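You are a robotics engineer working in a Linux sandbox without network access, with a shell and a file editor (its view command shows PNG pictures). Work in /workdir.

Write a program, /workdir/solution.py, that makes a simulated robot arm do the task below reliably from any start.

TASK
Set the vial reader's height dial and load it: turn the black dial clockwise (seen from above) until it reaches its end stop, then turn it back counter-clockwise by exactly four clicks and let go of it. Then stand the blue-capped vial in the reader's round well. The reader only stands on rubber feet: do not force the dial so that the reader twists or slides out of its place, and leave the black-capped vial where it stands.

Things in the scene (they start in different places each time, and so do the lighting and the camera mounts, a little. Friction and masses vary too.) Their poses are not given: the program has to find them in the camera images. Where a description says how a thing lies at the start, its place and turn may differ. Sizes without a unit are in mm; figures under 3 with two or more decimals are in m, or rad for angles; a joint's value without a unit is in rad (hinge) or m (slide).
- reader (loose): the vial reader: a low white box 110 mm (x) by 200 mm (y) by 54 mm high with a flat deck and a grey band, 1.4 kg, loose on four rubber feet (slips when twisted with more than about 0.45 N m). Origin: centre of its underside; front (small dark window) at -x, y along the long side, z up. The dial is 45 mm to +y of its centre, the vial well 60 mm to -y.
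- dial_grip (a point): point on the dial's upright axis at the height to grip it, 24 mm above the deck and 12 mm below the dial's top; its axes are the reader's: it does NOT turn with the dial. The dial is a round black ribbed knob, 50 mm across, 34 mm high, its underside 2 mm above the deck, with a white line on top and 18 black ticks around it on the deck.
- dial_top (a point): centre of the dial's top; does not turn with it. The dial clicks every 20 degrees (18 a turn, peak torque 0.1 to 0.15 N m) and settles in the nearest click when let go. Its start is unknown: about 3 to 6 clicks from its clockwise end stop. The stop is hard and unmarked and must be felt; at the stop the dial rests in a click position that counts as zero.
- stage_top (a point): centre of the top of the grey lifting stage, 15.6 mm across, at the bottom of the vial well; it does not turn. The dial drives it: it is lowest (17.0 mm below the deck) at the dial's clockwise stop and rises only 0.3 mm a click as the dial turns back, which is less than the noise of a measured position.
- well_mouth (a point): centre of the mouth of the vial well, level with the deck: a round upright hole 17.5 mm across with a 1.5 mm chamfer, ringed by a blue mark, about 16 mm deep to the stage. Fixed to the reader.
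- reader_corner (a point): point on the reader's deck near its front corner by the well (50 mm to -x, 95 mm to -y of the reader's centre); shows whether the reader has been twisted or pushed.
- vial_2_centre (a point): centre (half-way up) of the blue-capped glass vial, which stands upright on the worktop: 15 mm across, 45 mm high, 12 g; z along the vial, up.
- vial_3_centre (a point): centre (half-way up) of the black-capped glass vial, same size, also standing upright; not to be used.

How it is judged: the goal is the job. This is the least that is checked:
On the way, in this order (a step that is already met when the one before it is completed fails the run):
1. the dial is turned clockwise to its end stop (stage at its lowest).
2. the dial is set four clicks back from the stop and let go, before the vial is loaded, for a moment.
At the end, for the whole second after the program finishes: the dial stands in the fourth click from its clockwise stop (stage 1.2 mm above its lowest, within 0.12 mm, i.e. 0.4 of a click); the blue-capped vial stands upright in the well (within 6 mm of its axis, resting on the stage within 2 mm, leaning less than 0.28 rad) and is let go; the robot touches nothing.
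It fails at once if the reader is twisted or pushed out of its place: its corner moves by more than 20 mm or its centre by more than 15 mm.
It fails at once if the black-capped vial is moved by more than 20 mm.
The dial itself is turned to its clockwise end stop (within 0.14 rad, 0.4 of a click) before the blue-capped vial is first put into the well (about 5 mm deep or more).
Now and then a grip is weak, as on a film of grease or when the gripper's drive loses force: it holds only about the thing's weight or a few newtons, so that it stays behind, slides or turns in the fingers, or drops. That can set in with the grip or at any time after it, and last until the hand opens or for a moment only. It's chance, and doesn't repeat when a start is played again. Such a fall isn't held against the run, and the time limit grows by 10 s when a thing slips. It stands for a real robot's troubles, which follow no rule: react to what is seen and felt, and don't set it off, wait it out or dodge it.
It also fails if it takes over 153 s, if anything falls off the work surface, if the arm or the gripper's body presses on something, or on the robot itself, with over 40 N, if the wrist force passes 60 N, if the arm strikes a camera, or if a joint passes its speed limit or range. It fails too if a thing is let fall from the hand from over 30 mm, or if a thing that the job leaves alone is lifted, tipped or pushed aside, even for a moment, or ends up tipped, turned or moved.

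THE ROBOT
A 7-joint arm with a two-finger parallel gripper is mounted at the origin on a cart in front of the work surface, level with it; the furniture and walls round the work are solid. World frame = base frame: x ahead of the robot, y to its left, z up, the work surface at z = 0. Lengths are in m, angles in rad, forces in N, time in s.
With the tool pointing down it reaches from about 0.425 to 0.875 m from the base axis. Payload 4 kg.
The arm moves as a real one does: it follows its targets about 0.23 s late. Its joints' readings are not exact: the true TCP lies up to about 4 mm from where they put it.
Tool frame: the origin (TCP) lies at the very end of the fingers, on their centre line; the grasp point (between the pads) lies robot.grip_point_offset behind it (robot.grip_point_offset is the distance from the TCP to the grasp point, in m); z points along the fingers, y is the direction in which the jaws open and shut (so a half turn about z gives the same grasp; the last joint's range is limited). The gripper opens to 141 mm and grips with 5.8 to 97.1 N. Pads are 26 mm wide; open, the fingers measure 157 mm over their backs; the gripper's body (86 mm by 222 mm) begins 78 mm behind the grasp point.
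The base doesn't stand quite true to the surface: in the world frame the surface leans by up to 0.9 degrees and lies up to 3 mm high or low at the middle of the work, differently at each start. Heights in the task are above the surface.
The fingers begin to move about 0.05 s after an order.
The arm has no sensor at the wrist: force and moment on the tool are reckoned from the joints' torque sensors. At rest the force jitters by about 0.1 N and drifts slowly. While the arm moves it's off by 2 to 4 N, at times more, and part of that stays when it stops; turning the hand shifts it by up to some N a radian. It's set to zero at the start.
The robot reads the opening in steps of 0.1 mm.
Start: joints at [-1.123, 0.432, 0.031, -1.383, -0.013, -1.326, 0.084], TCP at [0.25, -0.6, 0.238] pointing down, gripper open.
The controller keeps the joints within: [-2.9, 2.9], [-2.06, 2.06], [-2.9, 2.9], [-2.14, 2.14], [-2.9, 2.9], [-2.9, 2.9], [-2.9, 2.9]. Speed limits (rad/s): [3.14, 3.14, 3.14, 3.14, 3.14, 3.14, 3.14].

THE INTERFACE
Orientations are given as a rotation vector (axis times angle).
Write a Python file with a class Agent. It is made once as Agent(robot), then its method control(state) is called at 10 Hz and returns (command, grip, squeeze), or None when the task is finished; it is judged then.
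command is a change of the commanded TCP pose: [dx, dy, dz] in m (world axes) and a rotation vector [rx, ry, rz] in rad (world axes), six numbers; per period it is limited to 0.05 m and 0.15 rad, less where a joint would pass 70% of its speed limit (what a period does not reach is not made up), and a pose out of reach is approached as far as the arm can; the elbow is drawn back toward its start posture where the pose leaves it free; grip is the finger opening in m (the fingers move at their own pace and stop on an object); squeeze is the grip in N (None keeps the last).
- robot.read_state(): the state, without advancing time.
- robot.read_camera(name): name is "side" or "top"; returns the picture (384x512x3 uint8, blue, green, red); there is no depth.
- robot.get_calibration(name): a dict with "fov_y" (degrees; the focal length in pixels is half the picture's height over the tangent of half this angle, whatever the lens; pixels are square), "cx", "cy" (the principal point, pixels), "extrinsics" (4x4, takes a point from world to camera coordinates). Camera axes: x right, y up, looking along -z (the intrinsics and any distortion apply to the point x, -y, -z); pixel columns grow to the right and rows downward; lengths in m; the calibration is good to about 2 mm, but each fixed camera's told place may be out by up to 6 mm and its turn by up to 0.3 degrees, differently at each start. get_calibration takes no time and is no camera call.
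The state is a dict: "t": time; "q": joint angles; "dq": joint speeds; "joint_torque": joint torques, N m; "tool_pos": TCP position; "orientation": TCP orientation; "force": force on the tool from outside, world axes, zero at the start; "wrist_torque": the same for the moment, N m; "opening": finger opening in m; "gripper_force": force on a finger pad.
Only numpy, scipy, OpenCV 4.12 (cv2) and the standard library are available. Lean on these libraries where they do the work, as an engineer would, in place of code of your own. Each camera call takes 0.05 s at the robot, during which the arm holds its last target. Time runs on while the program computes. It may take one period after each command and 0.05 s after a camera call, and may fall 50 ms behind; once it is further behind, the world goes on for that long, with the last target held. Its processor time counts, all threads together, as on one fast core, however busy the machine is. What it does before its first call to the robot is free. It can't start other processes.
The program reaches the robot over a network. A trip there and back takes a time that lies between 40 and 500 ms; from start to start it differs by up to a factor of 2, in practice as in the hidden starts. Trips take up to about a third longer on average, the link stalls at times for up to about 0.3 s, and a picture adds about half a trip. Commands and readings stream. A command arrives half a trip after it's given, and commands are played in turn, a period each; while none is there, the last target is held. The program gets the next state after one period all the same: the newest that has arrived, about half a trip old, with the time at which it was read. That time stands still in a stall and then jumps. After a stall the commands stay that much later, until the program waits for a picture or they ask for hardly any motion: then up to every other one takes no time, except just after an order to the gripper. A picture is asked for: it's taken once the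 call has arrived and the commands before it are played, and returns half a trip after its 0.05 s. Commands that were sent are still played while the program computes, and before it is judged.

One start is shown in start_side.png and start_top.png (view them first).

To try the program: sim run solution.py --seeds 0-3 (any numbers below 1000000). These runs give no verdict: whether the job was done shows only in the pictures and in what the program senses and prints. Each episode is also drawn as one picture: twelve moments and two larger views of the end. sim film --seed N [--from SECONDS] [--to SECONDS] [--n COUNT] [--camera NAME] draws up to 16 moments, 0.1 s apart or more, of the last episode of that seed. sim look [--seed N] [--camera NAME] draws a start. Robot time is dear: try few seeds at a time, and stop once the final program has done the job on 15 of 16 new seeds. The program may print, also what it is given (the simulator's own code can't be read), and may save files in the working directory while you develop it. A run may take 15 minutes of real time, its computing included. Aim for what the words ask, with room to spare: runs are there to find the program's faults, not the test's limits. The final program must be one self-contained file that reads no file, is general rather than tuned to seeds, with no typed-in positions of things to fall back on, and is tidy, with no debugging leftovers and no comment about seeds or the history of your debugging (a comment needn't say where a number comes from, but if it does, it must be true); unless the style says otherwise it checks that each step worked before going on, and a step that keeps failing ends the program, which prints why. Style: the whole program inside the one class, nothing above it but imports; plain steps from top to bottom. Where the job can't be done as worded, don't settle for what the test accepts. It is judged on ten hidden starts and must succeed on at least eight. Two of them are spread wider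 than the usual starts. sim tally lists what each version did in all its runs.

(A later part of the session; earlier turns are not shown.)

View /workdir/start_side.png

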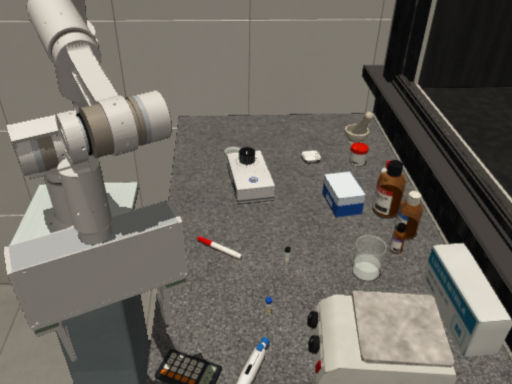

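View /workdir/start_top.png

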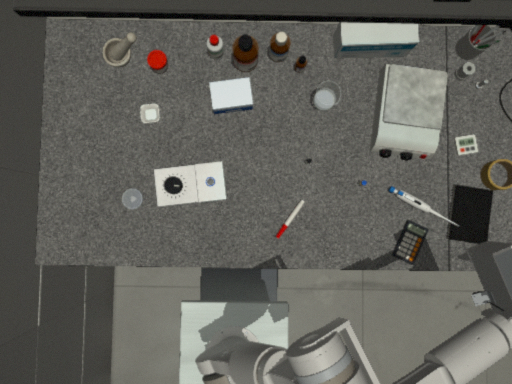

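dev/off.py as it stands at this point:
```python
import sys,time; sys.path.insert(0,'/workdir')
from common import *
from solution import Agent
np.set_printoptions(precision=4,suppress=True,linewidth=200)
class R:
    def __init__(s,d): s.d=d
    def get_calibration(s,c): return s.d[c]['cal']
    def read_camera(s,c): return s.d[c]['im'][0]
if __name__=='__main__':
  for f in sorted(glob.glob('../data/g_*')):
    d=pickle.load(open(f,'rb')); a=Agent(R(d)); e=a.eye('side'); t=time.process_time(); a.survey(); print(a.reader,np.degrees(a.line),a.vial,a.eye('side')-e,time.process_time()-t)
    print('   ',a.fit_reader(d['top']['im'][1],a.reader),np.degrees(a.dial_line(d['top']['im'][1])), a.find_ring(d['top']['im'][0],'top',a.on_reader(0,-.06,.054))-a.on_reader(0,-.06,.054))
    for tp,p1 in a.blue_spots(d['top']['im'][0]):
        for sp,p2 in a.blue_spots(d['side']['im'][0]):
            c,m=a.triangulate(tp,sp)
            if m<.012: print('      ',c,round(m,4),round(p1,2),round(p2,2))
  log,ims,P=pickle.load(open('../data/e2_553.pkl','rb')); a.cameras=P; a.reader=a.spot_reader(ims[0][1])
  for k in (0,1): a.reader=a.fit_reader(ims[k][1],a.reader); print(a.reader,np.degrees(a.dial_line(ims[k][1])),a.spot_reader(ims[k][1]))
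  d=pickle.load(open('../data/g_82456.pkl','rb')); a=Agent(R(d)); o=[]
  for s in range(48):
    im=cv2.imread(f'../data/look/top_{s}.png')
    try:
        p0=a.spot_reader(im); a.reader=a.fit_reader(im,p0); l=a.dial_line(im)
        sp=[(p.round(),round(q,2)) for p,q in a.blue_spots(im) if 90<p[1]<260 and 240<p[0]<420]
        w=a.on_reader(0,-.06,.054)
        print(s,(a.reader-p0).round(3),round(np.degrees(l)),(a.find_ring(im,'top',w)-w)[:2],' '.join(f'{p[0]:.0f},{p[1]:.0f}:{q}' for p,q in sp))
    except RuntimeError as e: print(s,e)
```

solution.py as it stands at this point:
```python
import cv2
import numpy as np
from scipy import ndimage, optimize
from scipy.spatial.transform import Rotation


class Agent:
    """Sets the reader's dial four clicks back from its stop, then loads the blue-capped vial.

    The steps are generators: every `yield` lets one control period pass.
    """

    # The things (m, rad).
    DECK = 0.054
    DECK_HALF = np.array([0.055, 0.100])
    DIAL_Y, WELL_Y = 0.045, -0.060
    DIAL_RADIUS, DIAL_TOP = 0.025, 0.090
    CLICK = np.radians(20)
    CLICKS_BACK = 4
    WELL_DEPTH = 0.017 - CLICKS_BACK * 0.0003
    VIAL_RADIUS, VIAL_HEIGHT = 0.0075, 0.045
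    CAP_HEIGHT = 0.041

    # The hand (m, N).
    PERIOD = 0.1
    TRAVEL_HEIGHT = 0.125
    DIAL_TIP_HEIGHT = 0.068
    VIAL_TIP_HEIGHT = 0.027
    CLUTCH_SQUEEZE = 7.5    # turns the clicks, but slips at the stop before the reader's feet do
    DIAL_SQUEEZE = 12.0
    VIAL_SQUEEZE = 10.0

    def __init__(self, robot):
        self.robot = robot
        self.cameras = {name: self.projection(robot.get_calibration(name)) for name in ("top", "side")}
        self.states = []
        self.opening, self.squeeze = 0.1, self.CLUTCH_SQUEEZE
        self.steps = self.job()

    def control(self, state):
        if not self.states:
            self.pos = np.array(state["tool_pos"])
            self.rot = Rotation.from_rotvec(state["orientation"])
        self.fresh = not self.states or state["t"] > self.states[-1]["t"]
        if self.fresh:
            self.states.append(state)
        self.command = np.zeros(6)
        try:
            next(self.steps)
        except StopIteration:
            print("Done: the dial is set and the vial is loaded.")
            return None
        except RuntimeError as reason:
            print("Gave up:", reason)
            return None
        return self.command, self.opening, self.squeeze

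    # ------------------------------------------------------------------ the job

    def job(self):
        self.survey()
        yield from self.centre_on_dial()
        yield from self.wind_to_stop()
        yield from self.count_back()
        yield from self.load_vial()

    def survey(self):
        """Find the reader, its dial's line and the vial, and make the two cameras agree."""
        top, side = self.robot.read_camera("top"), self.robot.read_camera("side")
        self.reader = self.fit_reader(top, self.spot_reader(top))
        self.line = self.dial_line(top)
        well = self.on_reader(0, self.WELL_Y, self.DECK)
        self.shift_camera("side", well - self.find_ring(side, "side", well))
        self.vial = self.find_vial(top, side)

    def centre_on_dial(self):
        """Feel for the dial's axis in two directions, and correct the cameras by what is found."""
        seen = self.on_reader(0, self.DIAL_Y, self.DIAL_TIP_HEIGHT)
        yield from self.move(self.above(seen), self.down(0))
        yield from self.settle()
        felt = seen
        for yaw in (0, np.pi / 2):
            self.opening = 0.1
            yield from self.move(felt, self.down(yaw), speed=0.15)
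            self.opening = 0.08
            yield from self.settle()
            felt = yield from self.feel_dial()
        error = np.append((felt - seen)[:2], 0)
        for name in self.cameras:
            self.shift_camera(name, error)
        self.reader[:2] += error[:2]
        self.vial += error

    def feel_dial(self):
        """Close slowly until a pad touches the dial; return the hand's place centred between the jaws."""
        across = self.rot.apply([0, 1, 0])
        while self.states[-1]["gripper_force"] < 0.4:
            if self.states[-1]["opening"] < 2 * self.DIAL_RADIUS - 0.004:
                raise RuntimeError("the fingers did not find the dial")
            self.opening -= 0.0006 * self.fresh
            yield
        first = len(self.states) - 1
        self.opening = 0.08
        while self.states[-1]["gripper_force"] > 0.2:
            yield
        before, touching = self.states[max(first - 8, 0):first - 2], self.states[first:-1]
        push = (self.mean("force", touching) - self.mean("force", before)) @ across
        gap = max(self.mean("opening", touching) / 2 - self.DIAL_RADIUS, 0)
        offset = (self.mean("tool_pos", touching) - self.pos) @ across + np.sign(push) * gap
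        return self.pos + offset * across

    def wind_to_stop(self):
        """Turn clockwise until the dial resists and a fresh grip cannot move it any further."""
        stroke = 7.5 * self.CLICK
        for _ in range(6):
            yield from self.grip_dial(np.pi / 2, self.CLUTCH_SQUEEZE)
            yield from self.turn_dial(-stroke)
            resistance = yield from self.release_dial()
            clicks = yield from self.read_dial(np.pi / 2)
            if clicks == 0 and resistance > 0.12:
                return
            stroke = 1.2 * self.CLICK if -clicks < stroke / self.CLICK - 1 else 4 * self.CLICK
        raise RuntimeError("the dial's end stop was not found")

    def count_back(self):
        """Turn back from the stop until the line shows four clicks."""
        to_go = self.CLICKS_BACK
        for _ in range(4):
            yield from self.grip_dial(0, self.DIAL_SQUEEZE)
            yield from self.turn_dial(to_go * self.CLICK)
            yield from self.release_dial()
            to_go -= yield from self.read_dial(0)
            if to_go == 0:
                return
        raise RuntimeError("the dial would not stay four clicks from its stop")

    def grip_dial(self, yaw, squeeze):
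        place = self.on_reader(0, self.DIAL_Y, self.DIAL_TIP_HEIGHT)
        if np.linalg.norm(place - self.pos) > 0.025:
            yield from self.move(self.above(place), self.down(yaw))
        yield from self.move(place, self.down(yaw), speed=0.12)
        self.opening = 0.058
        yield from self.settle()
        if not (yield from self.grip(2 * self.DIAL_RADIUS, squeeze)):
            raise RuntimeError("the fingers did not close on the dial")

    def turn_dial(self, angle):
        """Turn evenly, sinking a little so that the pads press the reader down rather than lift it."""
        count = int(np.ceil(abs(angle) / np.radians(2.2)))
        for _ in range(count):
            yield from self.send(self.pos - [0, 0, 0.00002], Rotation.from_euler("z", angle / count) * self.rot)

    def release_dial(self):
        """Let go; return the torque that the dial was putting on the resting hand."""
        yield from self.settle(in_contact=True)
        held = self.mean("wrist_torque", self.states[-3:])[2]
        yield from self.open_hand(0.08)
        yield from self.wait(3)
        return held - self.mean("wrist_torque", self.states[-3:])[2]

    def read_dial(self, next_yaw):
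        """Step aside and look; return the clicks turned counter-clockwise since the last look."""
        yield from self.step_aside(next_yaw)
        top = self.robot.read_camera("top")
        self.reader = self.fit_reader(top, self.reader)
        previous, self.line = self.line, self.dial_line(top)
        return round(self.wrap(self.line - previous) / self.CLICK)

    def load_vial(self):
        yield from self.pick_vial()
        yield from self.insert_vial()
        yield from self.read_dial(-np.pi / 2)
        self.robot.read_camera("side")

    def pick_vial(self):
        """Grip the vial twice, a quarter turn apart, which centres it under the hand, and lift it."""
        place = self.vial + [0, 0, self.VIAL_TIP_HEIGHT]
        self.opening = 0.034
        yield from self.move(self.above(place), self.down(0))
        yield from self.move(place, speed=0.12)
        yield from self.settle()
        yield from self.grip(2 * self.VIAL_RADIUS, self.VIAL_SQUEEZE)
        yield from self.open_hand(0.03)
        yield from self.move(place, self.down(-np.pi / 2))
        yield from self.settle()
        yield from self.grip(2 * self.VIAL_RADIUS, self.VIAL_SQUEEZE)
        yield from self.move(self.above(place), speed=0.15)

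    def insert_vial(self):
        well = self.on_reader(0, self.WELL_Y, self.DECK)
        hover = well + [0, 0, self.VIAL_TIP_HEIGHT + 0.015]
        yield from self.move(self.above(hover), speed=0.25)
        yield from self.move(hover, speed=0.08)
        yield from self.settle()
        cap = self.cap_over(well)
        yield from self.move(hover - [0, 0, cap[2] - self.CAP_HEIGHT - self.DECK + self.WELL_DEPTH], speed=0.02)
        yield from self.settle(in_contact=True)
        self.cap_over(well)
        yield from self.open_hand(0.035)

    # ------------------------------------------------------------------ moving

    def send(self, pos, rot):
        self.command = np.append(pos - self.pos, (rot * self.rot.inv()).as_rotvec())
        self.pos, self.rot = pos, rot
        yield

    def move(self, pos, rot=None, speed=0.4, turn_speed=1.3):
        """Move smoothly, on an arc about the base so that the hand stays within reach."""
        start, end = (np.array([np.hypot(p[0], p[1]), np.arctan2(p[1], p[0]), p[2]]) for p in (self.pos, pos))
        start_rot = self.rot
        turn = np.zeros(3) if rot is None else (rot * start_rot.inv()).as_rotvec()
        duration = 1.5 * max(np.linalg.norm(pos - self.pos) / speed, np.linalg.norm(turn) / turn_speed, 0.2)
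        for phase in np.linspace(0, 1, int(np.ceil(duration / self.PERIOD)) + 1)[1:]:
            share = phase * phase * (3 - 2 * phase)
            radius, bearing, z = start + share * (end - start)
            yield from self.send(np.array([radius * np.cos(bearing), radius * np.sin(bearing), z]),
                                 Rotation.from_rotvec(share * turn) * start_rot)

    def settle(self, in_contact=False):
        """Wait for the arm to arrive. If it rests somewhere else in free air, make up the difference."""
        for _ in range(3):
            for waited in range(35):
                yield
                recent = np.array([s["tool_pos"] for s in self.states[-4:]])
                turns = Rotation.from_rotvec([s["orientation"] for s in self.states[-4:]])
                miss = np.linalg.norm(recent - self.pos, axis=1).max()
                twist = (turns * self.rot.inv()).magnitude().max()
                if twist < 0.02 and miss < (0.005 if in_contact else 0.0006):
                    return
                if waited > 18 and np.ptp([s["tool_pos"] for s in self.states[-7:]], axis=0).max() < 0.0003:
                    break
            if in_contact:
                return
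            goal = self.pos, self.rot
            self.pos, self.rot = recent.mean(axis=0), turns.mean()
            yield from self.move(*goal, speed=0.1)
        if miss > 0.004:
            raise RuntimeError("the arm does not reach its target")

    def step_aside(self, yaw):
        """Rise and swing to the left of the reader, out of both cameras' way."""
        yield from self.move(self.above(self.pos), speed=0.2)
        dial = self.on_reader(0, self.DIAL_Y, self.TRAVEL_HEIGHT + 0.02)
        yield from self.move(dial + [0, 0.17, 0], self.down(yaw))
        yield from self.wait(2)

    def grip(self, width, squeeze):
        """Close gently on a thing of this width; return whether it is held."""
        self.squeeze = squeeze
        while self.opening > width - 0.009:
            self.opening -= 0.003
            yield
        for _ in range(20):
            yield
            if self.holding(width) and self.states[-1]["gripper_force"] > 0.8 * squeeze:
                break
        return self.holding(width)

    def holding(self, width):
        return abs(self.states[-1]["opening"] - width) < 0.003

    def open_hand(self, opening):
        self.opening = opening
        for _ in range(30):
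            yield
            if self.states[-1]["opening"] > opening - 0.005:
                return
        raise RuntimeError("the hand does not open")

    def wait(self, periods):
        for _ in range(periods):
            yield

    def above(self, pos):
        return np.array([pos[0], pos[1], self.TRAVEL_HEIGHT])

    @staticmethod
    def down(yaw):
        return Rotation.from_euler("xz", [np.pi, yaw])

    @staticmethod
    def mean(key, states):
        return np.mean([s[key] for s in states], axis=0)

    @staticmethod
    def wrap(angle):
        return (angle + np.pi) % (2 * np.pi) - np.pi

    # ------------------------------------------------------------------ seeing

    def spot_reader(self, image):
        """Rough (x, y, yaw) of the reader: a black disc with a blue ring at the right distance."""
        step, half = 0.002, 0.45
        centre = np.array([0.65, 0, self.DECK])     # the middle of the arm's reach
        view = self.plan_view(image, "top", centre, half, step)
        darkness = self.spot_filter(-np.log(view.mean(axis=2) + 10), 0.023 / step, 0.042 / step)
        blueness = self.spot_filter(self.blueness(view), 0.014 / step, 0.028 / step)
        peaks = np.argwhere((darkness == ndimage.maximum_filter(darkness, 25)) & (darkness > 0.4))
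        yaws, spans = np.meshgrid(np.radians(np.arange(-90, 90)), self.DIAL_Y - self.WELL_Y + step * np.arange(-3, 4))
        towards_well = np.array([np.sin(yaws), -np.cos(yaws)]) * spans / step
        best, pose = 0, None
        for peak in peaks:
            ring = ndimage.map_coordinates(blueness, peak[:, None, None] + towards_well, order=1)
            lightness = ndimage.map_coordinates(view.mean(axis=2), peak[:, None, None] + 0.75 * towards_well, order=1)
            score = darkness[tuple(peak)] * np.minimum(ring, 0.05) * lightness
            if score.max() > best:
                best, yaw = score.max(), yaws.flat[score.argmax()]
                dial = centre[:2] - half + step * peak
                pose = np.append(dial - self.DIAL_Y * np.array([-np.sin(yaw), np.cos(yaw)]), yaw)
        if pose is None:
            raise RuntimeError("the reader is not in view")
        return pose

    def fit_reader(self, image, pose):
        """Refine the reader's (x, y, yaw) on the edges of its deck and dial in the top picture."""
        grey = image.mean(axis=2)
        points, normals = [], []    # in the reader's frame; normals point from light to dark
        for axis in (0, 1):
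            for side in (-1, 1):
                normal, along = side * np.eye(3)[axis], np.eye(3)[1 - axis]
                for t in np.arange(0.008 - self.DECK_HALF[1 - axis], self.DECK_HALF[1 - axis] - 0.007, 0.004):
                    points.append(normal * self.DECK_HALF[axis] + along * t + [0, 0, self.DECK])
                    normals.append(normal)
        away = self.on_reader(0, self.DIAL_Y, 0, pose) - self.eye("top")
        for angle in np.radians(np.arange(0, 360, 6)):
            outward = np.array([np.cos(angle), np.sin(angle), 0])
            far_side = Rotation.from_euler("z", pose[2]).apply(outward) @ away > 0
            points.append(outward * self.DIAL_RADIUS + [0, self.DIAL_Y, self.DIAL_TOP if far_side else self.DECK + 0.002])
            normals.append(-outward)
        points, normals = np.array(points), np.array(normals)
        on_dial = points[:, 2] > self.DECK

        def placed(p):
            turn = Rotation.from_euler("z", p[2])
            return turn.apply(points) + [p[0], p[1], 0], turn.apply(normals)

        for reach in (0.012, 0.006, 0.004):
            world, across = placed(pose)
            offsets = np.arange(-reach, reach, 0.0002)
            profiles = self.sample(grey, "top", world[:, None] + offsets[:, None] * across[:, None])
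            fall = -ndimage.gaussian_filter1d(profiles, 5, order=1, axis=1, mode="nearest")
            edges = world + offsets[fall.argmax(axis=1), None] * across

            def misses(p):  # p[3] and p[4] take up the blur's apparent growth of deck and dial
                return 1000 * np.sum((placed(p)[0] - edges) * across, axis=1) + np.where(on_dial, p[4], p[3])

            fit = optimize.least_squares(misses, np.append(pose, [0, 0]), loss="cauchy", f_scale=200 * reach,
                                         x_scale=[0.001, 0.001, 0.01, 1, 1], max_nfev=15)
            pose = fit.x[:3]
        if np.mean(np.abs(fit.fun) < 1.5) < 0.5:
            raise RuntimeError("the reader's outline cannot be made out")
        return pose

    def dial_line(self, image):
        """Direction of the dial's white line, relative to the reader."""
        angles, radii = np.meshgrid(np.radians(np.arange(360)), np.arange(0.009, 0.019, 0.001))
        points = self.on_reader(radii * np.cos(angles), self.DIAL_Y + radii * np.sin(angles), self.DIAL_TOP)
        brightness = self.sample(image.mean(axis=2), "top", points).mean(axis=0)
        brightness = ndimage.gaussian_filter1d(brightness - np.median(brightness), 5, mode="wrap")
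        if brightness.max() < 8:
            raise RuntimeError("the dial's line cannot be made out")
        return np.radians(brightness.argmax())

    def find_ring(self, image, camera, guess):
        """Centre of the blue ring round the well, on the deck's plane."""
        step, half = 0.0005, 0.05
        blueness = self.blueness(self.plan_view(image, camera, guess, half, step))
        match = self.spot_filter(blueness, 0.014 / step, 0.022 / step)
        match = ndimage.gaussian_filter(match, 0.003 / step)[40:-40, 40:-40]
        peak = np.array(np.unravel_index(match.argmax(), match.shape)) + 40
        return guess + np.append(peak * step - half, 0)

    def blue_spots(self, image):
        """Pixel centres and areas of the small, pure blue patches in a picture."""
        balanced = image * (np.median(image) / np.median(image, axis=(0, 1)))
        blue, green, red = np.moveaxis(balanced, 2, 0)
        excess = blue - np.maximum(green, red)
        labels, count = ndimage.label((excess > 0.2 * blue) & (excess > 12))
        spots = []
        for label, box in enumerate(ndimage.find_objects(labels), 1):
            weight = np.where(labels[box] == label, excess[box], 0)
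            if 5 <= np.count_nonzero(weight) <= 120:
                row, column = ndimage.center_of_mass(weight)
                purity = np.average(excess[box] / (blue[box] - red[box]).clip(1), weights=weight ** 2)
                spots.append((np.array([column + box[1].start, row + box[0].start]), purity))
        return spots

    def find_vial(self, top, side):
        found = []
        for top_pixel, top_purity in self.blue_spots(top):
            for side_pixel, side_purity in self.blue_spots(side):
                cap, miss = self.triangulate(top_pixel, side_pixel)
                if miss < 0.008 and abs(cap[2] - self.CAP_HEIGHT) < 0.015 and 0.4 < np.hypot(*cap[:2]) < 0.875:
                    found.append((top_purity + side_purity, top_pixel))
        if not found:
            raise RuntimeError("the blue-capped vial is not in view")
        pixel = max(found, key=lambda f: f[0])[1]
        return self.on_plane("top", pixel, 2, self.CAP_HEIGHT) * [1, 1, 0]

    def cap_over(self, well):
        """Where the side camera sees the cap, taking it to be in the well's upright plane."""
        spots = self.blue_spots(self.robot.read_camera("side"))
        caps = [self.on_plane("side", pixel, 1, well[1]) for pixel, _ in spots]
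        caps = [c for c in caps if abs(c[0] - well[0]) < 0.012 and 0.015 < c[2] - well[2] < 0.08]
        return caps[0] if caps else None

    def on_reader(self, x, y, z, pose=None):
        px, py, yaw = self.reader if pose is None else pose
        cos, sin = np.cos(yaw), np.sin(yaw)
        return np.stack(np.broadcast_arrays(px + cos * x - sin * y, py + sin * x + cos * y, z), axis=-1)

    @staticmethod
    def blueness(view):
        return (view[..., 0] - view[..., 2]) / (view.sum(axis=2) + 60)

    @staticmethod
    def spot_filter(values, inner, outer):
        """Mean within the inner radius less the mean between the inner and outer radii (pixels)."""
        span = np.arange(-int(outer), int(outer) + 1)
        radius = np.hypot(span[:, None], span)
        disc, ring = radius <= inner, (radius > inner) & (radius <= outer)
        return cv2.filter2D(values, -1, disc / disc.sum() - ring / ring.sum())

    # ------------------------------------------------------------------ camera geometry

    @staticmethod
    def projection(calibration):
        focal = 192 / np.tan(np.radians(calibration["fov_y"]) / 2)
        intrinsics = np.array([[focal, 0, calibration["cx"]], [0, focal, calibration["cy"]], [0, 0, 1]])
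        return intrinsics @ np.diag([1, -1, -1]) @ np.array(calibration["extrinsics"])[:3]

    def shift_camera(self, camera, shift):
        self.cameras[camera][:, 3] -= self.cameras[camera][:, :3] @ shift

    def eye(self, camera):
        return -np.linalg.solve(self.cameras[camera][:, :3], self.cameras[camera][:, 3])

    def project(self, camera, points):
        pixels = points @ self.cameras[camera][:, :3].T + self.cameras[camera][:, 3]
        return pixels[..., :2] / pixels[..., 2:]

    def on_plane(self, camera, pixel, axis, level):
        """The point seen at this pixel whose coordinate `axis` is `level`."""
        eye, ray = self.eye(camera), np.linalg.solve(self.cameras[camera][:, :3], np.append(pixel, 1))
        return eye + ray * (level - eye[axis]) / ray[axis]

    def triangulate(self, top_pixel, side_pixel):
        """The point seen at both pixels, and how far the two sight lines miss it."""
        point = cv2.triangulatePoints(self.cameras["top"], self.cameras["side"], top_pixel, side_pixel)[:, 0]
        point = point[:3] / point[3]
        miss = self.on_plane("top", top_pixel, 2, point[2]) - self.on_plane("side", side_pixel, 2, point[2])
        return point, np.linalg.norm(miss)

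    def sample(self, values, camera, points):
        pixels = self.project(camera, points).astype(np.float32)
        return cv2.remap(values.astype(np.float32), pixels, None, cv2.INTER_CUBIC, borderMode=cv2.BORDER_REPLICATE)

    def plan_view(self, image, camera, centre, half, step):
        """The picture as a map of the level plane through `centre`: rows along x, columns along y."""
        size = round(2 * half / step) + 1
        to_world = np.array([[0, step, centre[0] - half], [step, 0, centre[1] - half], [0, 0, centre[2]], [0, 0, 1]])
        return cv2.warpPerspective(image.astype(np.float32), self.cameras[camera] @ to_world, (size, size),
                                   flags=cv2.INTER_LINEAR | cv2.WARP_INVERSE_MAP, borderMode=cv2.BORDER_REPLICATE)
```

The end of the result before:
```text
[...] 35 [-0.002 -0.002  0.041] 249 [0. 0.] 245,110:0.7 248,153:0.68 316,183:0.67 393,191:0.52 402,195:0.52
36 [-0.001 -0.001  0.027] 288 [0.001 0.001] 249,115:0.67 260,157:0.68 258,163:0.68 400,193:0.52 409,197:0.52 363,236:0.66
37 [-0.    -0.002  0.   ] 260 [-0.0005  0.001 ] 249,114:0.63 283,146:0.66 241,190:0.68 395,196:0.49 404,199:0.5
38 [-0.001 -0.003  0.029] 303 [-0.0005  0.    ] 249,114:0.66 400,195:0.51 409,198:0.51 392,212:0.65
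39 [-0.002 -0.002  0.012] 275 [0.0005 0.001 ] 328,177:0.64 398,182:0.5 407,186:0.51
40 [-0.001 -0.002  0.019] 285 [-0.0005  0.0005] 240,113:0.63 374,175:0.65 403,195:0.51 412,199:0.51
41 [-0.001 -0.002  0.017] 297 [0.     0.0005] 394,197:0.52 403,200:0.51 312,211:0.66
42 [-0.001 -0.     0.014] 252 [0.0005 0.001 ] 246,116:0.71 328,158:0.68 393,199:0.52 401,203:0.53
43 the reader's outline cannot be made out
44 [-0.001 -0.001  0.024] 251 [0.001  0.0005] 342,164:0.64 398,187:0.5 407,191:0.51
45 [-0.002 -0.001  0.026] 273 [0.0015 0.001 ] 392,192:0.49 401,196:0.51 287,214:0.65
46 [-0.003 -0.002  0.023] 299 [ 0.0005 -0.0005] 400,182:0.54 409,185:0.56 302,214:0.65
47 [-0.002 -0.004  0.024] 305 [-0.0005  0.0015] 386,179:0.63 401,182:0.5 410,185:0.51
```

```bash
cd /workdir; python3 - <<'E'
import re
s=open('solution.py').read()
a=s.index('    def spot_reader'); b=s.index('        away = self.on_reader')
s=s[:a]+'''    def deck_outline(self):
        """Points along the deck's edge and their outward normals, in the reader's frame."""
        points, normals = [], []
        for axis in (0, 1):
            length = self.DECK_HALF[1 - axis] - 0.008
            for side in (-1, 1):
                normal, along = side * np.eye(3)[axis], np.eye(3)[1 - axis]
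                for t in np.arange(-length, length + 0.001, 0.004):
                    points.append(normal * self.DECK_HALF[axis] + along * t + [0, 0, self.DECK])
                    normals.append(normal)
        return points, normals

    def spot_reader(self, image):
        """Rough (x, y, yaw) of the reader: a black disc in its place within a light outline."""
        step, half = 0.002, 0.45
        centre = np.array([0.65, 0, (self.DECK + self.DIAL_TOP) / 2])   # the middle of the arm's reach
        lightness = np.log(image.mean(axis=2) + 10)
        darkness = -self.spot_filter(self.plan_view(lightness, "top", centre, half, step), 0.023 / step, 0.042 / step)
        peaks = np.argwhere((darkness == ndimage.maximum_filter(darkness, 25)) & (darkness > 0.4))
        points, normals = map(np.array, self.deck_outline())
        yaws = np.radians(np.arange(-180, 180, 1.5))[:, None]
        best, pose = 0.25, None
        for peak in peaks:
            x, y = centre[:2] - half + step * peak
            poses = x + self.DIAL_Y * np.sin(yaws), y - self.DIAL_Y * np.cos(yaws), yaws
            inside, outside = (self.sample(lightness, "top", self.on_reader(*(points + margin * normals).T, poses))
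                               for margin in (-0.005, 0.005))
            contrast = np.clip(inside - outside, -0.5, 0.5).mean(axis=1)
            if contrast.max() > best:
                best, pose = contrast.max(), np.hstack(poses)[contrast.argmax()]
        if pose is None:
            raise RuntimeError("the reader is not in view")
        return pose

    def fit_reader(self, image, pose):
        """Refine the reader's (x, y, yaw) on the edges of its deck and dial in the top picture."""
        grey = image.mean(axis=2)
        points, normals = self.deck_outline()   # all normals point from light to dark
'''+s[b:]
open('solution.py','w').write(s)
E
cd dev; cat > off2.py <<'E'
from off import *
from scipy import ndimage
d=pickle.load(open('../data/g_82456.pkl','rb')); a=Agent(R(d))
for s in range(48):
    im=cv2.imread(f'../data/look/top_{s}.png')
    try:
        t=time.process_time();p0=a.spot_reader(im); a.reader=a.fit_reader(im,p0); l=a.dial_line(im); t=time.process_time()-t
        w=a.on_reader(0,-.06,.054)
        out=[]
        for c in('top','side'):
            im2=cv2.imread(f'../data/look/{c}_{s}.png'); b=im2*(np.median(im2)/np.median(im2,axis=(0,1))); sat=(b[...,0]-b[...,1:].max(2))/(b[...,0]+10)
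            lab,n=ndimage.label((sat>.2)&(b[...,0]-b[...,1:].max(2)>12)); L=[]
            for i,bx in enumerate(ndimage.find_objects(lab),1):
                m=lab[bx]==i
                if 4<m.sum()<120 and (bx[0].start>125 if c=='top' else bx[1].start<345 and bx[0].start<330 and bx[1].start>150): L.append(f'{m.shape[0]}x{m.shape[1]}/{m.sum()}/{sat[bx].max():.2f}')
            out.append(' '.join(L))
        print(s,(a.reader-p0).round(3),round(np.degrees(l)),(a.find_ring(im,'top',w)-w)[:2],round(t,2),' | '.join(out))
    except RuntimeError as e: print(s,e)
E
python3 off2.py
```

```text
0 [0.001 0.001 0.003] 293 [0.0005 0.    ] 0.09 6x5/26/0.50 7x7/30/0.36 5x5/17/0.37 | 7x6/33/0.53 14x13/90/0.40
1 [ 0.001 -0.001 -0.01 ] 260 [ 0.0005 -0.0015] 0.09 7x7/31/0.38 5x6/19/0.38 5x6/25/0.49 | 7x4/10/0.32 7x7/38/0.53 14x14/87/0.42
2 [0.001 0.002 0.012] 277 [0.    0.002] 0.11 6x5/26/0.51 7x7/29/0.37 5x5/19/0.38 | 5x3/7/0.30 8x6/38/0.52
3 [0.001 0.    0.024] 249 [0.     0.0015] 0.08 7x6/28/0.36 4x5/17/0.36 5x6/25/0.49 | 5x3/7/0.29 7x7/38/0.53 14x13/86/0.40
4 [-0.     0.001 -0.005] 280 [-0.0005 -0.0005] 0.1 2x4/5/0.26 6x5/26/0.50 7x7/31/0.38 5x6/19/0.38 | 7x6/34/0.52
5 [0.    0.001 0.012] 248 [-0.0025 -0.0165] 0.1 6x5/26/0.49 3x3/5/0.28 7x3/10/0.28 6x6/29/0.38 5x5/19/0.37 | 7x7/39/0.55
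6 [0.    0.001 0.004] 301 [0.    0.001] 0.09 6x6/27/0.35 5x5/18/0.37 6x6/23/0.46 | 4x3/6/0.28 8x7/44/0.55 13x13/90/0.42
7 [ 0.002  0.001 -0.009] 262 [-0.001 -0.001] 0.11 5x6/25/0.50 7x6/31/0.39 5x5/19/0.38 | 8x8/49/0.53 13x13/87/0.41
8 [-0.     0.002  0.003] 294 [ 0.0045 -0.016 ] 0.1 5x1/5/0.27 6x6/29/0.37 5x5/18/0.38 5x6/23/0.50 | 7x7/41/0.51 10x9/47/0.39
9 [0.001 0.    0.009] 286 [0.0005 0.001 ] 0.11 5x5/23/0.50 7x7/29/0.38 5x5/20/0.38 | 6x7/31/0.49 13x14/82/0.39
10 [-0.001 -0.001  0.001] 275 [0.0005 0.001 ] 0.08 6x7/28/0.39 4x5/17/0.37 5x6/24/0.46 | 6x5/27/0.46
11 [-0.001 -0.001  0.01 ] 254 [0.0005 0.    ] 0.11 6x5/24/0.50 7x7/33/0.37 5x6/18/0.38 | 7x6/37/0.49
12 [0.001 0.    0.003] 265 [0.001 0.001] 0.09 5x1/5/0.25 7x7/32/0.37 5x5/18/0.37 5x6/25/0.50 | 7x6/33/0.54
13 [ 0.001 -0.     0.008] 245 [-0.0005 -0.0005] 0.07 6x6/27/0.36 5x6/20/0.36 | 7x6/35/0.53
14 [-0.    -0.001  0.012] 283 [-0.0005 -0.0005] 0.1 6x5/24/0.49 7x6/31/0.35 5x5/17/0.35 | 7x7/44/0.54 14x14/103/0.41
15 [ 0.001  0.001 -0.   ] 276 [0.    0.001] 0.08 6x7/29/0.37 5x5/21/0.37 6x5/25/0.48 | 6x6/30/0.54 14x13/89/0.42
16 [ 0.     0.    -0.019] 282 [-0.0005  0.001 ] 0.12 1x5/5/0.28 7x6/29/0.38 4x5/17/0.37 5x6/25/0.50 | 8x7/45/0.55 13x14/87/0.43
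17 [ 0.001 -0.001  0.009] 254 [ 0.03 -0.03] 0.11 1x5/5/0.25 6x2/7/0.24 6x6/28/0.36 6x5/25/0.49 5x5/17/0.36 | 7x4/10/0.32 8x7/42/0.54 12x13/87/0.42
18 [-0.001  0.001  0.001] 302 [0.0005 0.0025] 0.1 5x6/26/0.49 7x6/28/0.37 4x5/16/0.36 | 8x6/39/0.54 13x13/89/0.41
19 [-0.    -0.001  0.013] 261 [0.0005 0.002 ] 0.08 6x5/24/0.49 7x6/30/0.39 5x5/18/0.36 | 6x7/36/0.54
20 [-0.001  0.    -0.005] 266 [-0.0005  0.    ] 0.08 5x5/19/0.44 6x6/25/0.33 5x5/18/0.34 | 8x7/49/0.51 14x14/96/0.39
21 [0.    0.    0.001] 281 [0.    0.001] 0.08 5x6/22/0.48 7x6/28/0.37 4x5/16/0.37 | 8x7/46/0.54
22 [-0.001  0.    -0.006] 271 [-0.0005  0.002 ] 0.1 1x5/5/0.25 5x2/6/0.26 7x7/13/0.29 5x5/22/0.48 6x6/28/0.38 5x5/20/0.38 | 7x7/35/0.51
23 [-0.    -0.001  0.035] 280 [0.0005 0.0005] 0.09 2x5/6/0.25 2x5/6/0.27 5x6/26/0.49 7x7/32/0.37 5x5/17/0.37 | 7x7/38/0.53 14x13/95/0.41
24 [ 0.001  0.001 -0.008] 274 [0.0005 0.    ] 0.13 5x5/24/0.50 7x6/31/0.38 5x6/20/0.39 | 7x6/34/0.55
25 [-0.001  0.001 -0.027] 245 [0.    0.001] 0.08 6x5/25/0.46 7x6/28/0.35 5x5/16/0.35 | 1x5/5/0.23 4x2/5/0.30 5x3/7/0.25 7x6/33/0.52 13x13/88/0.42
26 [-0.     0.001  0.017] 290 [0.     0.0015] 0.09 1x5/5/0.25 6x6/26/0.36 5x5/19/0.37 6x6/25/0.49 | 4x2/5/0.28 7x7/39/0.54
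27 [ 0.001 -0.     0.011] 295 [0.001  0.0015] 0.11 6x7/30/0.38 5x5/19/0.38 5x5/22/0.51 | 8x7/45/0.54 13x13/87/0.41
28 [ 0.001 -0.001 -0.002] 248 [0.     0.0005] 0.12 6x6/25/0.50 7x6/30/0.37 5x5/19/0.38 | 7x6/38/0.54
29 [-0.001  0.     0.009] 251 [0.0005 0.001 ] 0.09 7x7/31/0.38 4x5/18/0.38 5x6/26/0.49 | 6x6/30/0.51 13x13/87/0.39
30 [ 0.    -0.002  0.008] 288 [-0.001   0.0005] 0.08 7x7/30/0.38 5x5/20/0.38 6x5/24/0.48 | 6x6/32/0.53 13x13/84/0.41
31 [ 0.002 -0.     0.009] 285 [0.    0.001] 0.11 3x6/8/0.24 6x6/26/0.49 7x7/30/0.37 5x5/18/0.38 | 7x7/42/0.54
32 [-0.     0.    -0.015] 283 [0. 0.] 0.1 5x5/22/0.51 6x2/7/0.27 6x6/29/0.38 5x6/21/0.38 | 6x6/30/0.52 13x13/87/0.40
33 [-0.001 -0.001 -0.014] 278 [0.001 0.001] 0.1 6x6/23/0.51 7x6/31/0.38 5x6/21/0.37 | 6x6/33/0.51 12x14/85/0.40
34 [ 0.     0.    -0.006] 272 [ 0.    -0.001] 0.06 7x2/9/0.28 1x5/5/0.27 6x6/26/0.36 4x5/17/0.35 6x6/25/0.47 | 7x6/34/0.52 9x9/44/0.40
35 [0.001 0.    0.024] 250 [0. 0.] 0.06 5x1/5/0.23 5x5/22/0.47 7x6/28/0.37 4x6/17/0.36 | 7x7/36/0.54 13x13/89/0.41
36 [-0.    -0.001  0.   ] 288 [0.001 0.001] 0.09 7x2/9/0.29 1x5/5/0.22 7x6/29/0.36 4x6/18/0.37 5x5/23/0.47 | 4x2/5/0.25 7x7/43/0.53 13x14/91/0.41
37 [0.    0.    0.009] 260 [-0.0005  0.001 ] 0.1 5x6/24/0.49 5x2/6/0.26 6x6/28/0.38 5x5/18/0.39 | 6x6/30/0.51
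38 [0.    0.001 0.012] 303 [-0.0005  0.    ] 0.07 1x5/5/0.24 6x6/26/0.37 5x6/20/0.37 5x5/23/0.47 | 9x7/48/0.54 12x13/85/0.40
39 [-0.     0.     0.012] 275 [0.0005 0.001 ] 0.09 6x5/26/0.50 6x6/28/0.38 5x6/19/0.37 | 7x6/33/0.50 13x12/84/0.40
40 [0.    0.001 0.001] 285 [-0.0005  0.0005] 0.09 6x5/23/0.48 6x6/26/0.36 5x5/17/0.36 | 8x7/45/0.54 13x13/90/0.42
41 [ 0.001  0.002 -0.001] 297 [0.     0.0005] 0.06 7x6/28/0.35 5x5/18/0.36 5x5/23/0.47 | 4x2/5/0.24 7x6/35/0.52 8x8/41/0.37
42 [0.001 0.    0.006] 252 [0.0005 0.001 ] 0.06 5x5/22/0.48 6x6/27/0.36 5x5/18/0.37 | 7x6/38/0.54
43 [0.    0.    0.006] 274 [-0.005 -0.014] 0.09 6x6/25/0.50 7x6/30/0.38 5x5/19/0.38 5x2/6/0.25 4x2/5/0.28 3x8/11/0.31 | 6x6/32/0.54 14x13/91/0.41
44 [-0.    -0.001  0.007] 251 [0.0005 0.0005] 0.1 6x5/24/0.49 7x7/32/0.38 5x5/18/0.38 | 8x7/39/0.51
45 [-0.     0.001  0.008] 273 [0.0015 0.001 ] 0.09 7x7/31/0.37 5x5/17/0.37 5x5/23/0.48 | 7x7/38/0.53 14x14/98/0.41
46 [ 0.001 -0.     0.014] 299 [ 0.0005 -0.0005] 0.1 6x4/9/0.27 2x6/7/0.32 6x6/27/0.36 5x5/17/0.32 6x6/26/0.50 | 7x6/34/0.52 14x13/92/0.40
47 [0.    0.    0.024] 305 [-0.0005  0.0015] 0.1 6x6/24/0.49 7x6/32/0.38 5x5/20/0.38 | 8x7/47/0.53 13x13/88/0.41
```

```bash
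cd /workdir; python3 - <<'E'
s=open('solution.py').read()
a=s.index('    def find_ring'); b=s.index('    def on_reader')
s=s[:a]+'''    def find_ring(self, image, camera, guess):
        """Centre of the blue ring round the well, on the deck's plane."""
        step, half = 0.0005, 0.03
        view = self.plan_view(image, camera, guess, half + 0.02, step)
        blue, green, _ = np.moveaxis(view / np.median(view, axis=(0, 1)), 2, 0)
        span = step * np.arange(-40, 41)
        ring = np.exp(-0.5 * ((np.hypot(span[:, None], span) - 0.012) / 0.003) ** 2)
        match = cv2.matchTemplate(((blue - green) / (blue + green + 0.2)).astype(np.float32),
                                  ring.astype(np.float32), cv2.TM_CCOEFF_NORMED)
        if match.max() < 0.4:
            raise RuntimeError("the well's ring is not in view")
        return guess + np.append(step * np.array(np.unravel_index(match.argmax(), match.shape)) - half, 0)

    def cap_spots(self, image):
        """Pixel centres of the small, deep blue patches in a picture."""
        balanced = image * (np.median(image) / np.median(image, axis=(0, 1)))
        blue, green, red = np.moveaxis(balanced, 2, 0)
        excess = blue - np.maximum(green, red)
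        depth = excess / (blue + 10)
        labels, _ = ndimage.label((depth > 0.2) & (excess > 10))
        spots = []
        for label, box in enumerate(ndimage.find_objects(labels), 1):
            weight = np.where(labels[box] == label, excess[box], 0)
            purity = np.average(excess[box] / (blue[box] - red[box]).clip(1), weights=weight ** 2)
            if 6 <= np.count_nonzero(weight) <= 100 and depth[box].max() > 0.35 and purity > 0.57:
                row, column = ndimage.center_of_mass(weight)
                spots.append(np.array([column + box[1].start, row + box[0].start]))
        return spots

    def find_vial(self, top, side):
        found = []
        for top_pixel in self.cap_spots(top):
            for side_pixel in self.cap_spots(side):
                cap, miss = self.triangulate(top_pixel, side_pixel)
                if miss < 0.008 and abs(cap[2] - self.CAP_HEIGHT) < 0.015 and 0.4 < np.hypot(*cap[:2]) < 0.875:
                    found.append((miss, top_pixel))
        if not found:
            raise RuntimeError("the blue-capped vial is not in view")
        pixel = min(found, key=lambda f: f[0])[1]
        return self.on_plane("top", pixel, 2, self.CAP_HEIGHT) * [1, 1, 0]

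    def cap_over(self, well):
        """Where the side camera sees the cap, taking it to be in the well's upright plane."""
        caps = [self.on_plane("side", pixel, 1, well[1]) for pixel in self.cap_spots(self.robot.read_camera("side"))]
        caps = [c for c in caps if abs(c[0] - well[0]) < 0.012 and 0.015 < c[2] - well[2] < 0.08]
        return caps[0] if caps else None

'''+s[b:]
a=s.index('    @staticmethod\n    def blueness'); b=s.index('    @staticmethod\n    def spot_filter')
s=s[:a]+s[b:]
open('solution.py','w').write(s)
E
cat > dev/wrap.py <<'E'
import sys,pickle,inspect,numpy as np,traceback
sys.path.insert(0,'/workdir'); sys.dont_write_bytecode=True
ns={}; exec(compile(open('/workdir/solution.py').read(),'solution.py','exec'),ns)
Base=ns['Agent']
np.set_printoptions(precision=4,suppress=True,linewidth=200)
class Cam:
    def __init__(s,r,a): s.r=r; s.a=a
    def __getattr__(s,k): return getattr(s.r,k)
    def read_camera(s,c):
        im=s.r.read_camera(c); s.a.ims.append((c,im,s.a.states[-1]['t'],{k:v.copy() for k,v in s.a.cameras.items()})); return im
class Agent(Base):
    WATCH='survey feel_dial centre_on_dial release_dial read_dial turn_dial fit_reader dial_line cap_over pick_vial insert_vial find_vial grip look_for_vial stand_vial_up touch_down lower_into_well lying_direction'.split()
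    def __init__(s,r):
        s.ims=[]; s.log=[]; s.tag=''
        super().__init__(Cam(r,s)); s.key=int(abs(np.array(r.get_calibration('top')['extrinsics']).sum())*1e6)
        for n in s.WATCH:
            if hasattr(s,n): s.hook(n)
    def hook(s,n):
        f=getattr(s,n)
        def say(r,a):
            if n=='dial_line': r=round(np.degrees(r))
            if n=='centre_on_dial': r=s.reader
            if n=='grip': r=(r,s.states[-1]['opening'],round(s.states[-1]['gripper_force'],1))
            if n=='turn_dial': r=(round(np.degrees(a[0])),r)
            if n=='cap_over' and r is not None: r=r-a[0]
            print(f"{s.states[-1]['t']:.1f} {n} {r}")
        if inspect.isgeneratorfunction(f):
            def g(*a,**k):
                old=s.tag; s.tag=n; r=yield from f(*a,**k); s.tag=old; say(r,a); return r
        else:
            def g(*a,**k): r=f(*a,**k); say(r,a); return r
        setattr(s,n,g)
    def control(s,st):
        try: r=super().control(st)
        except Exception: traceback.print_exc(file=sys.stdout); r=None
        s.log.append(dict(st,cp=s.pos.copy(),cR=s.rot.as_rotvec(),co=s.opening,tag=s.tag))
        if r is None or st['t']>150 and not hasattr(s,'saved'):
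            s.saved=1; pickle.dump((s.log,s.ims,s.cameras),open(f'/workdir/data/r_{s.key}.pkl','wb')); print('key',s.key)
        return r
E
cd dev; sed -i 's/a.blue_spots/a.cap_spots/' off.py; cat > off2.py <<'E'
from off import *
d=pickle.load(open('../data/g_82456.pkl','rb')); a=Agent(R(d))
for s in range(48):
    im=cv2.imread(f'../data/look/top_{s}.png')
    a.reader=a.fit_reader(im,a.spot_reader(im)); w=a.on_reader(0,-.06,.054)
    print(s,(a.find_ring(im,'top',w)-w)[:2]*1e3,[[tuple(p.astype(int).tolist()) for p in a.cap_spots(cv2.imread(f'../data/look/{c}_{s}.png'))] for c in('top','side')])
E
python3 off2.py; cd ..; sim run dev/wrap.py --seeds 0-1
```

```text
0 [0.5 0.5] [[(251, 111), (224, 115), (300, 156)], [(292, 226)]]
1 [0. 0.] [[(240, 102), (213, 107), (304, 189)], [(400, 198), (245, 233)]]
2 [0.  1.5] [[(243, 107), (218, 111), (324, 138)], [(394, 210), (304, 258)]]
3 [0. 1.] [[(246, 106), (220, 111), (327, 195)], [(394, 208), (237, 252)]]
4 [0.5 0. ] [[(236, 117), (213, 121), (303, 190)], [(392, 210), (250, 239)]]
5 [-0.5  1.5] [[(243, 111), (220, 115), (343, 152)], [(401, 207), (301, 272)]]
6 [0.5 1.5] [[(354, 216)], [(397, 207), (220, 284)]]
7 [ 0.  -0.5] [[(235, 103), (208, 107), (383, 164)], [(281, 313)]]
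8 [0. 1.] [[(227, 114), (348, 200)], [(392, 200), (232, 274)]]
9 [0.5 1. ] [[(250, 109), (225, 112), (315, 141)], [(390, 209), (299, 240)]]
10 [1.  1.5] [[(236, 108), (260, 205)], [(403, 215), (229, 214)]]
11 [ 0.  -0.5] [[(246, 116), (221, 120), (339, 167)], [(400, 216), (290, 270)]]
12 [1.  1.5] [[(243, 110), (220, 113), (317, 207)], [(390, 211), (226, 255)]]
13 [0.  0.5] [[(306, 119)], [(390, 207), (315, 236)]]
14 [0. 0.] [[(242, 114), (218, 119), (355, 176)], [(395, 211), (265, 279)]]
15 [0. 0.] [[(269, 193)], [(391, 207), (237, 215)]]
16 [0.  1.5] [[(247, 108), (221, 112), (366, 197)], [(402, 205), (241, 283)]]
17 [ 0.  -0.5] [[(360, 183)], [(402, 205), (258, 279)]]
18 [1.5 3. ] [[(247, 111), (222, 115), (347, 187)], [(395, 203), (256, 269)]]
19 [0.5 2. ] [[(242, 111), (318, 170)], [(400, 210), (274, 254)]]
20 [0.5 0.5] [[(236, 109), (212, 113), (373, 174)], [(267, 304)]]
21 [0.5 1.5] [[(346, 179)], [(407, 215), (283, 286)]]
22 [0.  1.5] [[(244, 116), (221, 119), (320, 192)], [(403, 212), (260, 253)]]
23 [0. 1.] [[(239, 107), (215, 110), (315, 176)], [(403, 212), (268, 252)]]
24 [0. 0.] [[(236, 106), (319, 156)], [(396, 213), (283, 251)]]
25 [0. 1.] [[(287, 187)], [(398, 196), (253, 221)]]
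26 [0.5 1. ] [[(244, 112), (217, 116), (339, 213)], [(399, 222), (225, 276)]]
27 [0.5 1.5] [[(241, 105), (215, 109), (357, 202)], [(394, 208), (227, 287)]]
28 [0. 0.] [[(236, 108), (209, 113), (331, 174)], [(400, 211), (269, 267)]]
29 [0.5 1. ] [[(244, 115), (220, 119), (290, 219)], [(394, 205), (215, 223)]]
30 [-1.   1.5] [[(223, 109), (274, 198)], [(393, 198), (231, 213)]]
31 [0. 1.] [[(242, 109), (219, 112), (337, 174)], [(404, 212), (276, 270)]]
32 [0. 1.] [[(240, 111), (218, 114), (272, 170)], [(392, 198), (264, 210)]]
33 [1. 1.] [[(249, 117), (222, 121), (326, 155)], [(396, 203), (297, 243)]]
34 [0.  0.5] [[(315, 200)], [(392, 203), (224, 245)]]
35 [0.5 0.5] [[(315, 183)], [(391, 207), (253, 246)]]
36 [0. 1.] [[(363, 235)], [(393, 210), (193, 284)]]
37 [-0.5  1. ] [[(248, 113), (223, 117), (282, 146)], [(389, 212), (292, 221)]]
38 [0. 0.] [[(392, 211)], [(403, 197), (244, 303)]]
39 [0.5 1. ] [[(248, 105), (225, 109), (328, 176)], [(394, 199), (258, 246)]]
40 [0.  0.5] [[(252, 111), (226, 115), (374, 174)], [(390, 206), (278, 290)]]
41 [0. 1.] [[(311, 210)], [(404, 206), (236, 241)]]
42 [0.  0.5] [[(327, 157)], [(403, 214), (303, 260)]]
43 [0. 1.] [[(243, 106), (219, 110), (302, 141)], [(396, 201), (299, 230)]]
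44 [0.5 1. ] [[(248, 109), (224, 113), (341, 164)], [(390, 209), (277, 267)]]
45 [0. 1.] [[(242, 114), (218, 118), (287, 213)], [(402, 210), (229, 228)]]
46 [0.5 0. ] [[(247, 104), (223, 108), (301, 214)], [(393, 205), (209, 230)]]
47 [0.  0.5] [[(246, 106), (223, 110), (385, 179)], [(392, 207), (250, 303)]]
seed 0: ran (98.27 s, 0.07 s of it while the program computed)
  peaks (forces smoothed over 0.04 s; joint_speed as a share of its limit): {'wrist_N': 14.27, 'joint_speed': 0.43}
  printed:
    0.0 fit_reader [0.5381 0.1693 0.2117]
    0.0 dial_line 293
    0.0 find_vial [ 0.5969 -0.1712  0.    ]
    0.0 survey None
    17.8 feel_dial [0.5286 0.213  0.068 ]
    26.9 feel_dial [0.5218 0.213  0.068 ]
    26.9 centre_on_dial [0.5312 0.169  0.2117]
    29.8 grip (True, 0.049861, 7.5)
    36.7 turn_dial (-150, None)
    39.2 release_dial 0.09141618633077404
    43.0 fit_reader [0.5312 0.1689 0.2127]
    43.0 dial_line 177
    43.0 read_dial -6
    48.6 grip (True, 0.049861, 7.5)
    49.7 turn_dial (-24, None)
    52.1 release_dial 0.23778321374403555
    53.6 fit_reader [0.5312 0.1688 0.2121]
    53.6 dial_line 177
    53.6 read_dial 0
    60.2 grip (True, 0.049742, 12.0)
    63.9 turn_dial (80, None)
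    66.3 release_dial -0.03252698955056954
    68.7 fit_reader [0.5314 0.1689 0.2101]
    68.7 dial_line 259
    68.7 read_dial 4
    76.9 grip (True, 0.014637, 9.9)
    82.9 grip (True, 0.014637, 9.9)
    83.9 pick_vial None
    87.8 cap_over [-0.0009  0.      0.0519]
    91.5 cap_over [0.0003 0.     0.0253]
    93.2 insert_vial None
    95.0 fit_reader [0.5312 0.1689 0.2122]
    95.0 dial_line 260
    95.0 read_dial 0
    Done: the dial is set and the vial is loaded.
    key 82456
seed 1: ran (99.99 s, 0.07 s of it while the program computed)
  peaks (forces smoothed over 0.04 s; joint_speed as a share of its limit): {'wrist_N': 23.58, 'joint_speed': 0.43}
  printed:
    0.0 fit_reader [0.6014 0.1409 0.1771]
    0.0 dial_line 265
    0.0 find_vial [ 0.4656 -0.197   0.    ]
    0.0 survey None
    15.2 feel_dial [0.5934 0.1874 0.068 ]
    25.2 feel_dial [0.5959 0.1874 0.068 ]
    25.2 centre_on_dial [0.6039 0.1431 0.1771]
    27.7 grip (True, 0.049861, 7.5)
    34.6 turn_dial (-150, None)
    37.8 release_dial 0.10993295576082225
    41.6 fit_reader [0.6017 0.1433 0.1886]
    41.6 dial_line 179
    41.6 read_dial -4
    47.0 grip (True, 0.049861, 7.5)
    48.1 turn_dial (-24, None)
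    50.5 release_dial 0.21469519909990964
    51.8 fit_reader [0.6016 0.1433 0.1885]
    51.8 dial_line 179
    51.8 read_dial 0
    63.7 grip (True, 0.049742, 12.0)
    67.3 turn_dial (80, None)
    70.2 release_dial 0.08517393239007187
    72.7 fit_reader [0.6019 0.1551 0.195 ]
    72.7 dial_line 265
    72.7 read_dial 4
    85.0 grip (False, 0.004046, 0.0)
    92.5 grip (False, 0.002975, 0.0)
    93.5 pick_vial None
    97.5 cap_over None
    Traceback (most recent call last):
      File "/workdir/dev/wrap.py", line 34, in control
        try: r=super().control(st)
               ~~~~~~~~~~~~~~~^^^^
      File "solution.py", line 49, in control
        next(self.steps)
        ~~~~^^^^^^^^^^^^
      File "solution.py", line 65, in job
        yield from self.load_vial()
      File "solution.py", line 171, in load_vial
        yield from self.insert_vial()
      File "/workdir/dev/wrap.py", line 29, in g
        old=s.tag; s.tag=n; r=yield from f(*a,**k); s.tag=old; say(r,a); return r
                              ^^^^^^^^^^^^^^^^^^^^
      File "solution.py", line 196, in insert_vial
        yield from self.move(hover - [0, 0, cap[2] - self.CAP_HEIGHT - self.DECK + self.WELL_DEPTH], speed=0.02)
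                                            ~~~^^^
    TypeError: 'NoneType' object is not subscriptable
    key 87116
seed 0 drawn, picture: /workdir/pics/film_8_0.png
seed 1 drawn, picture: /workdir/pics/film_8_1.png
2 run
```

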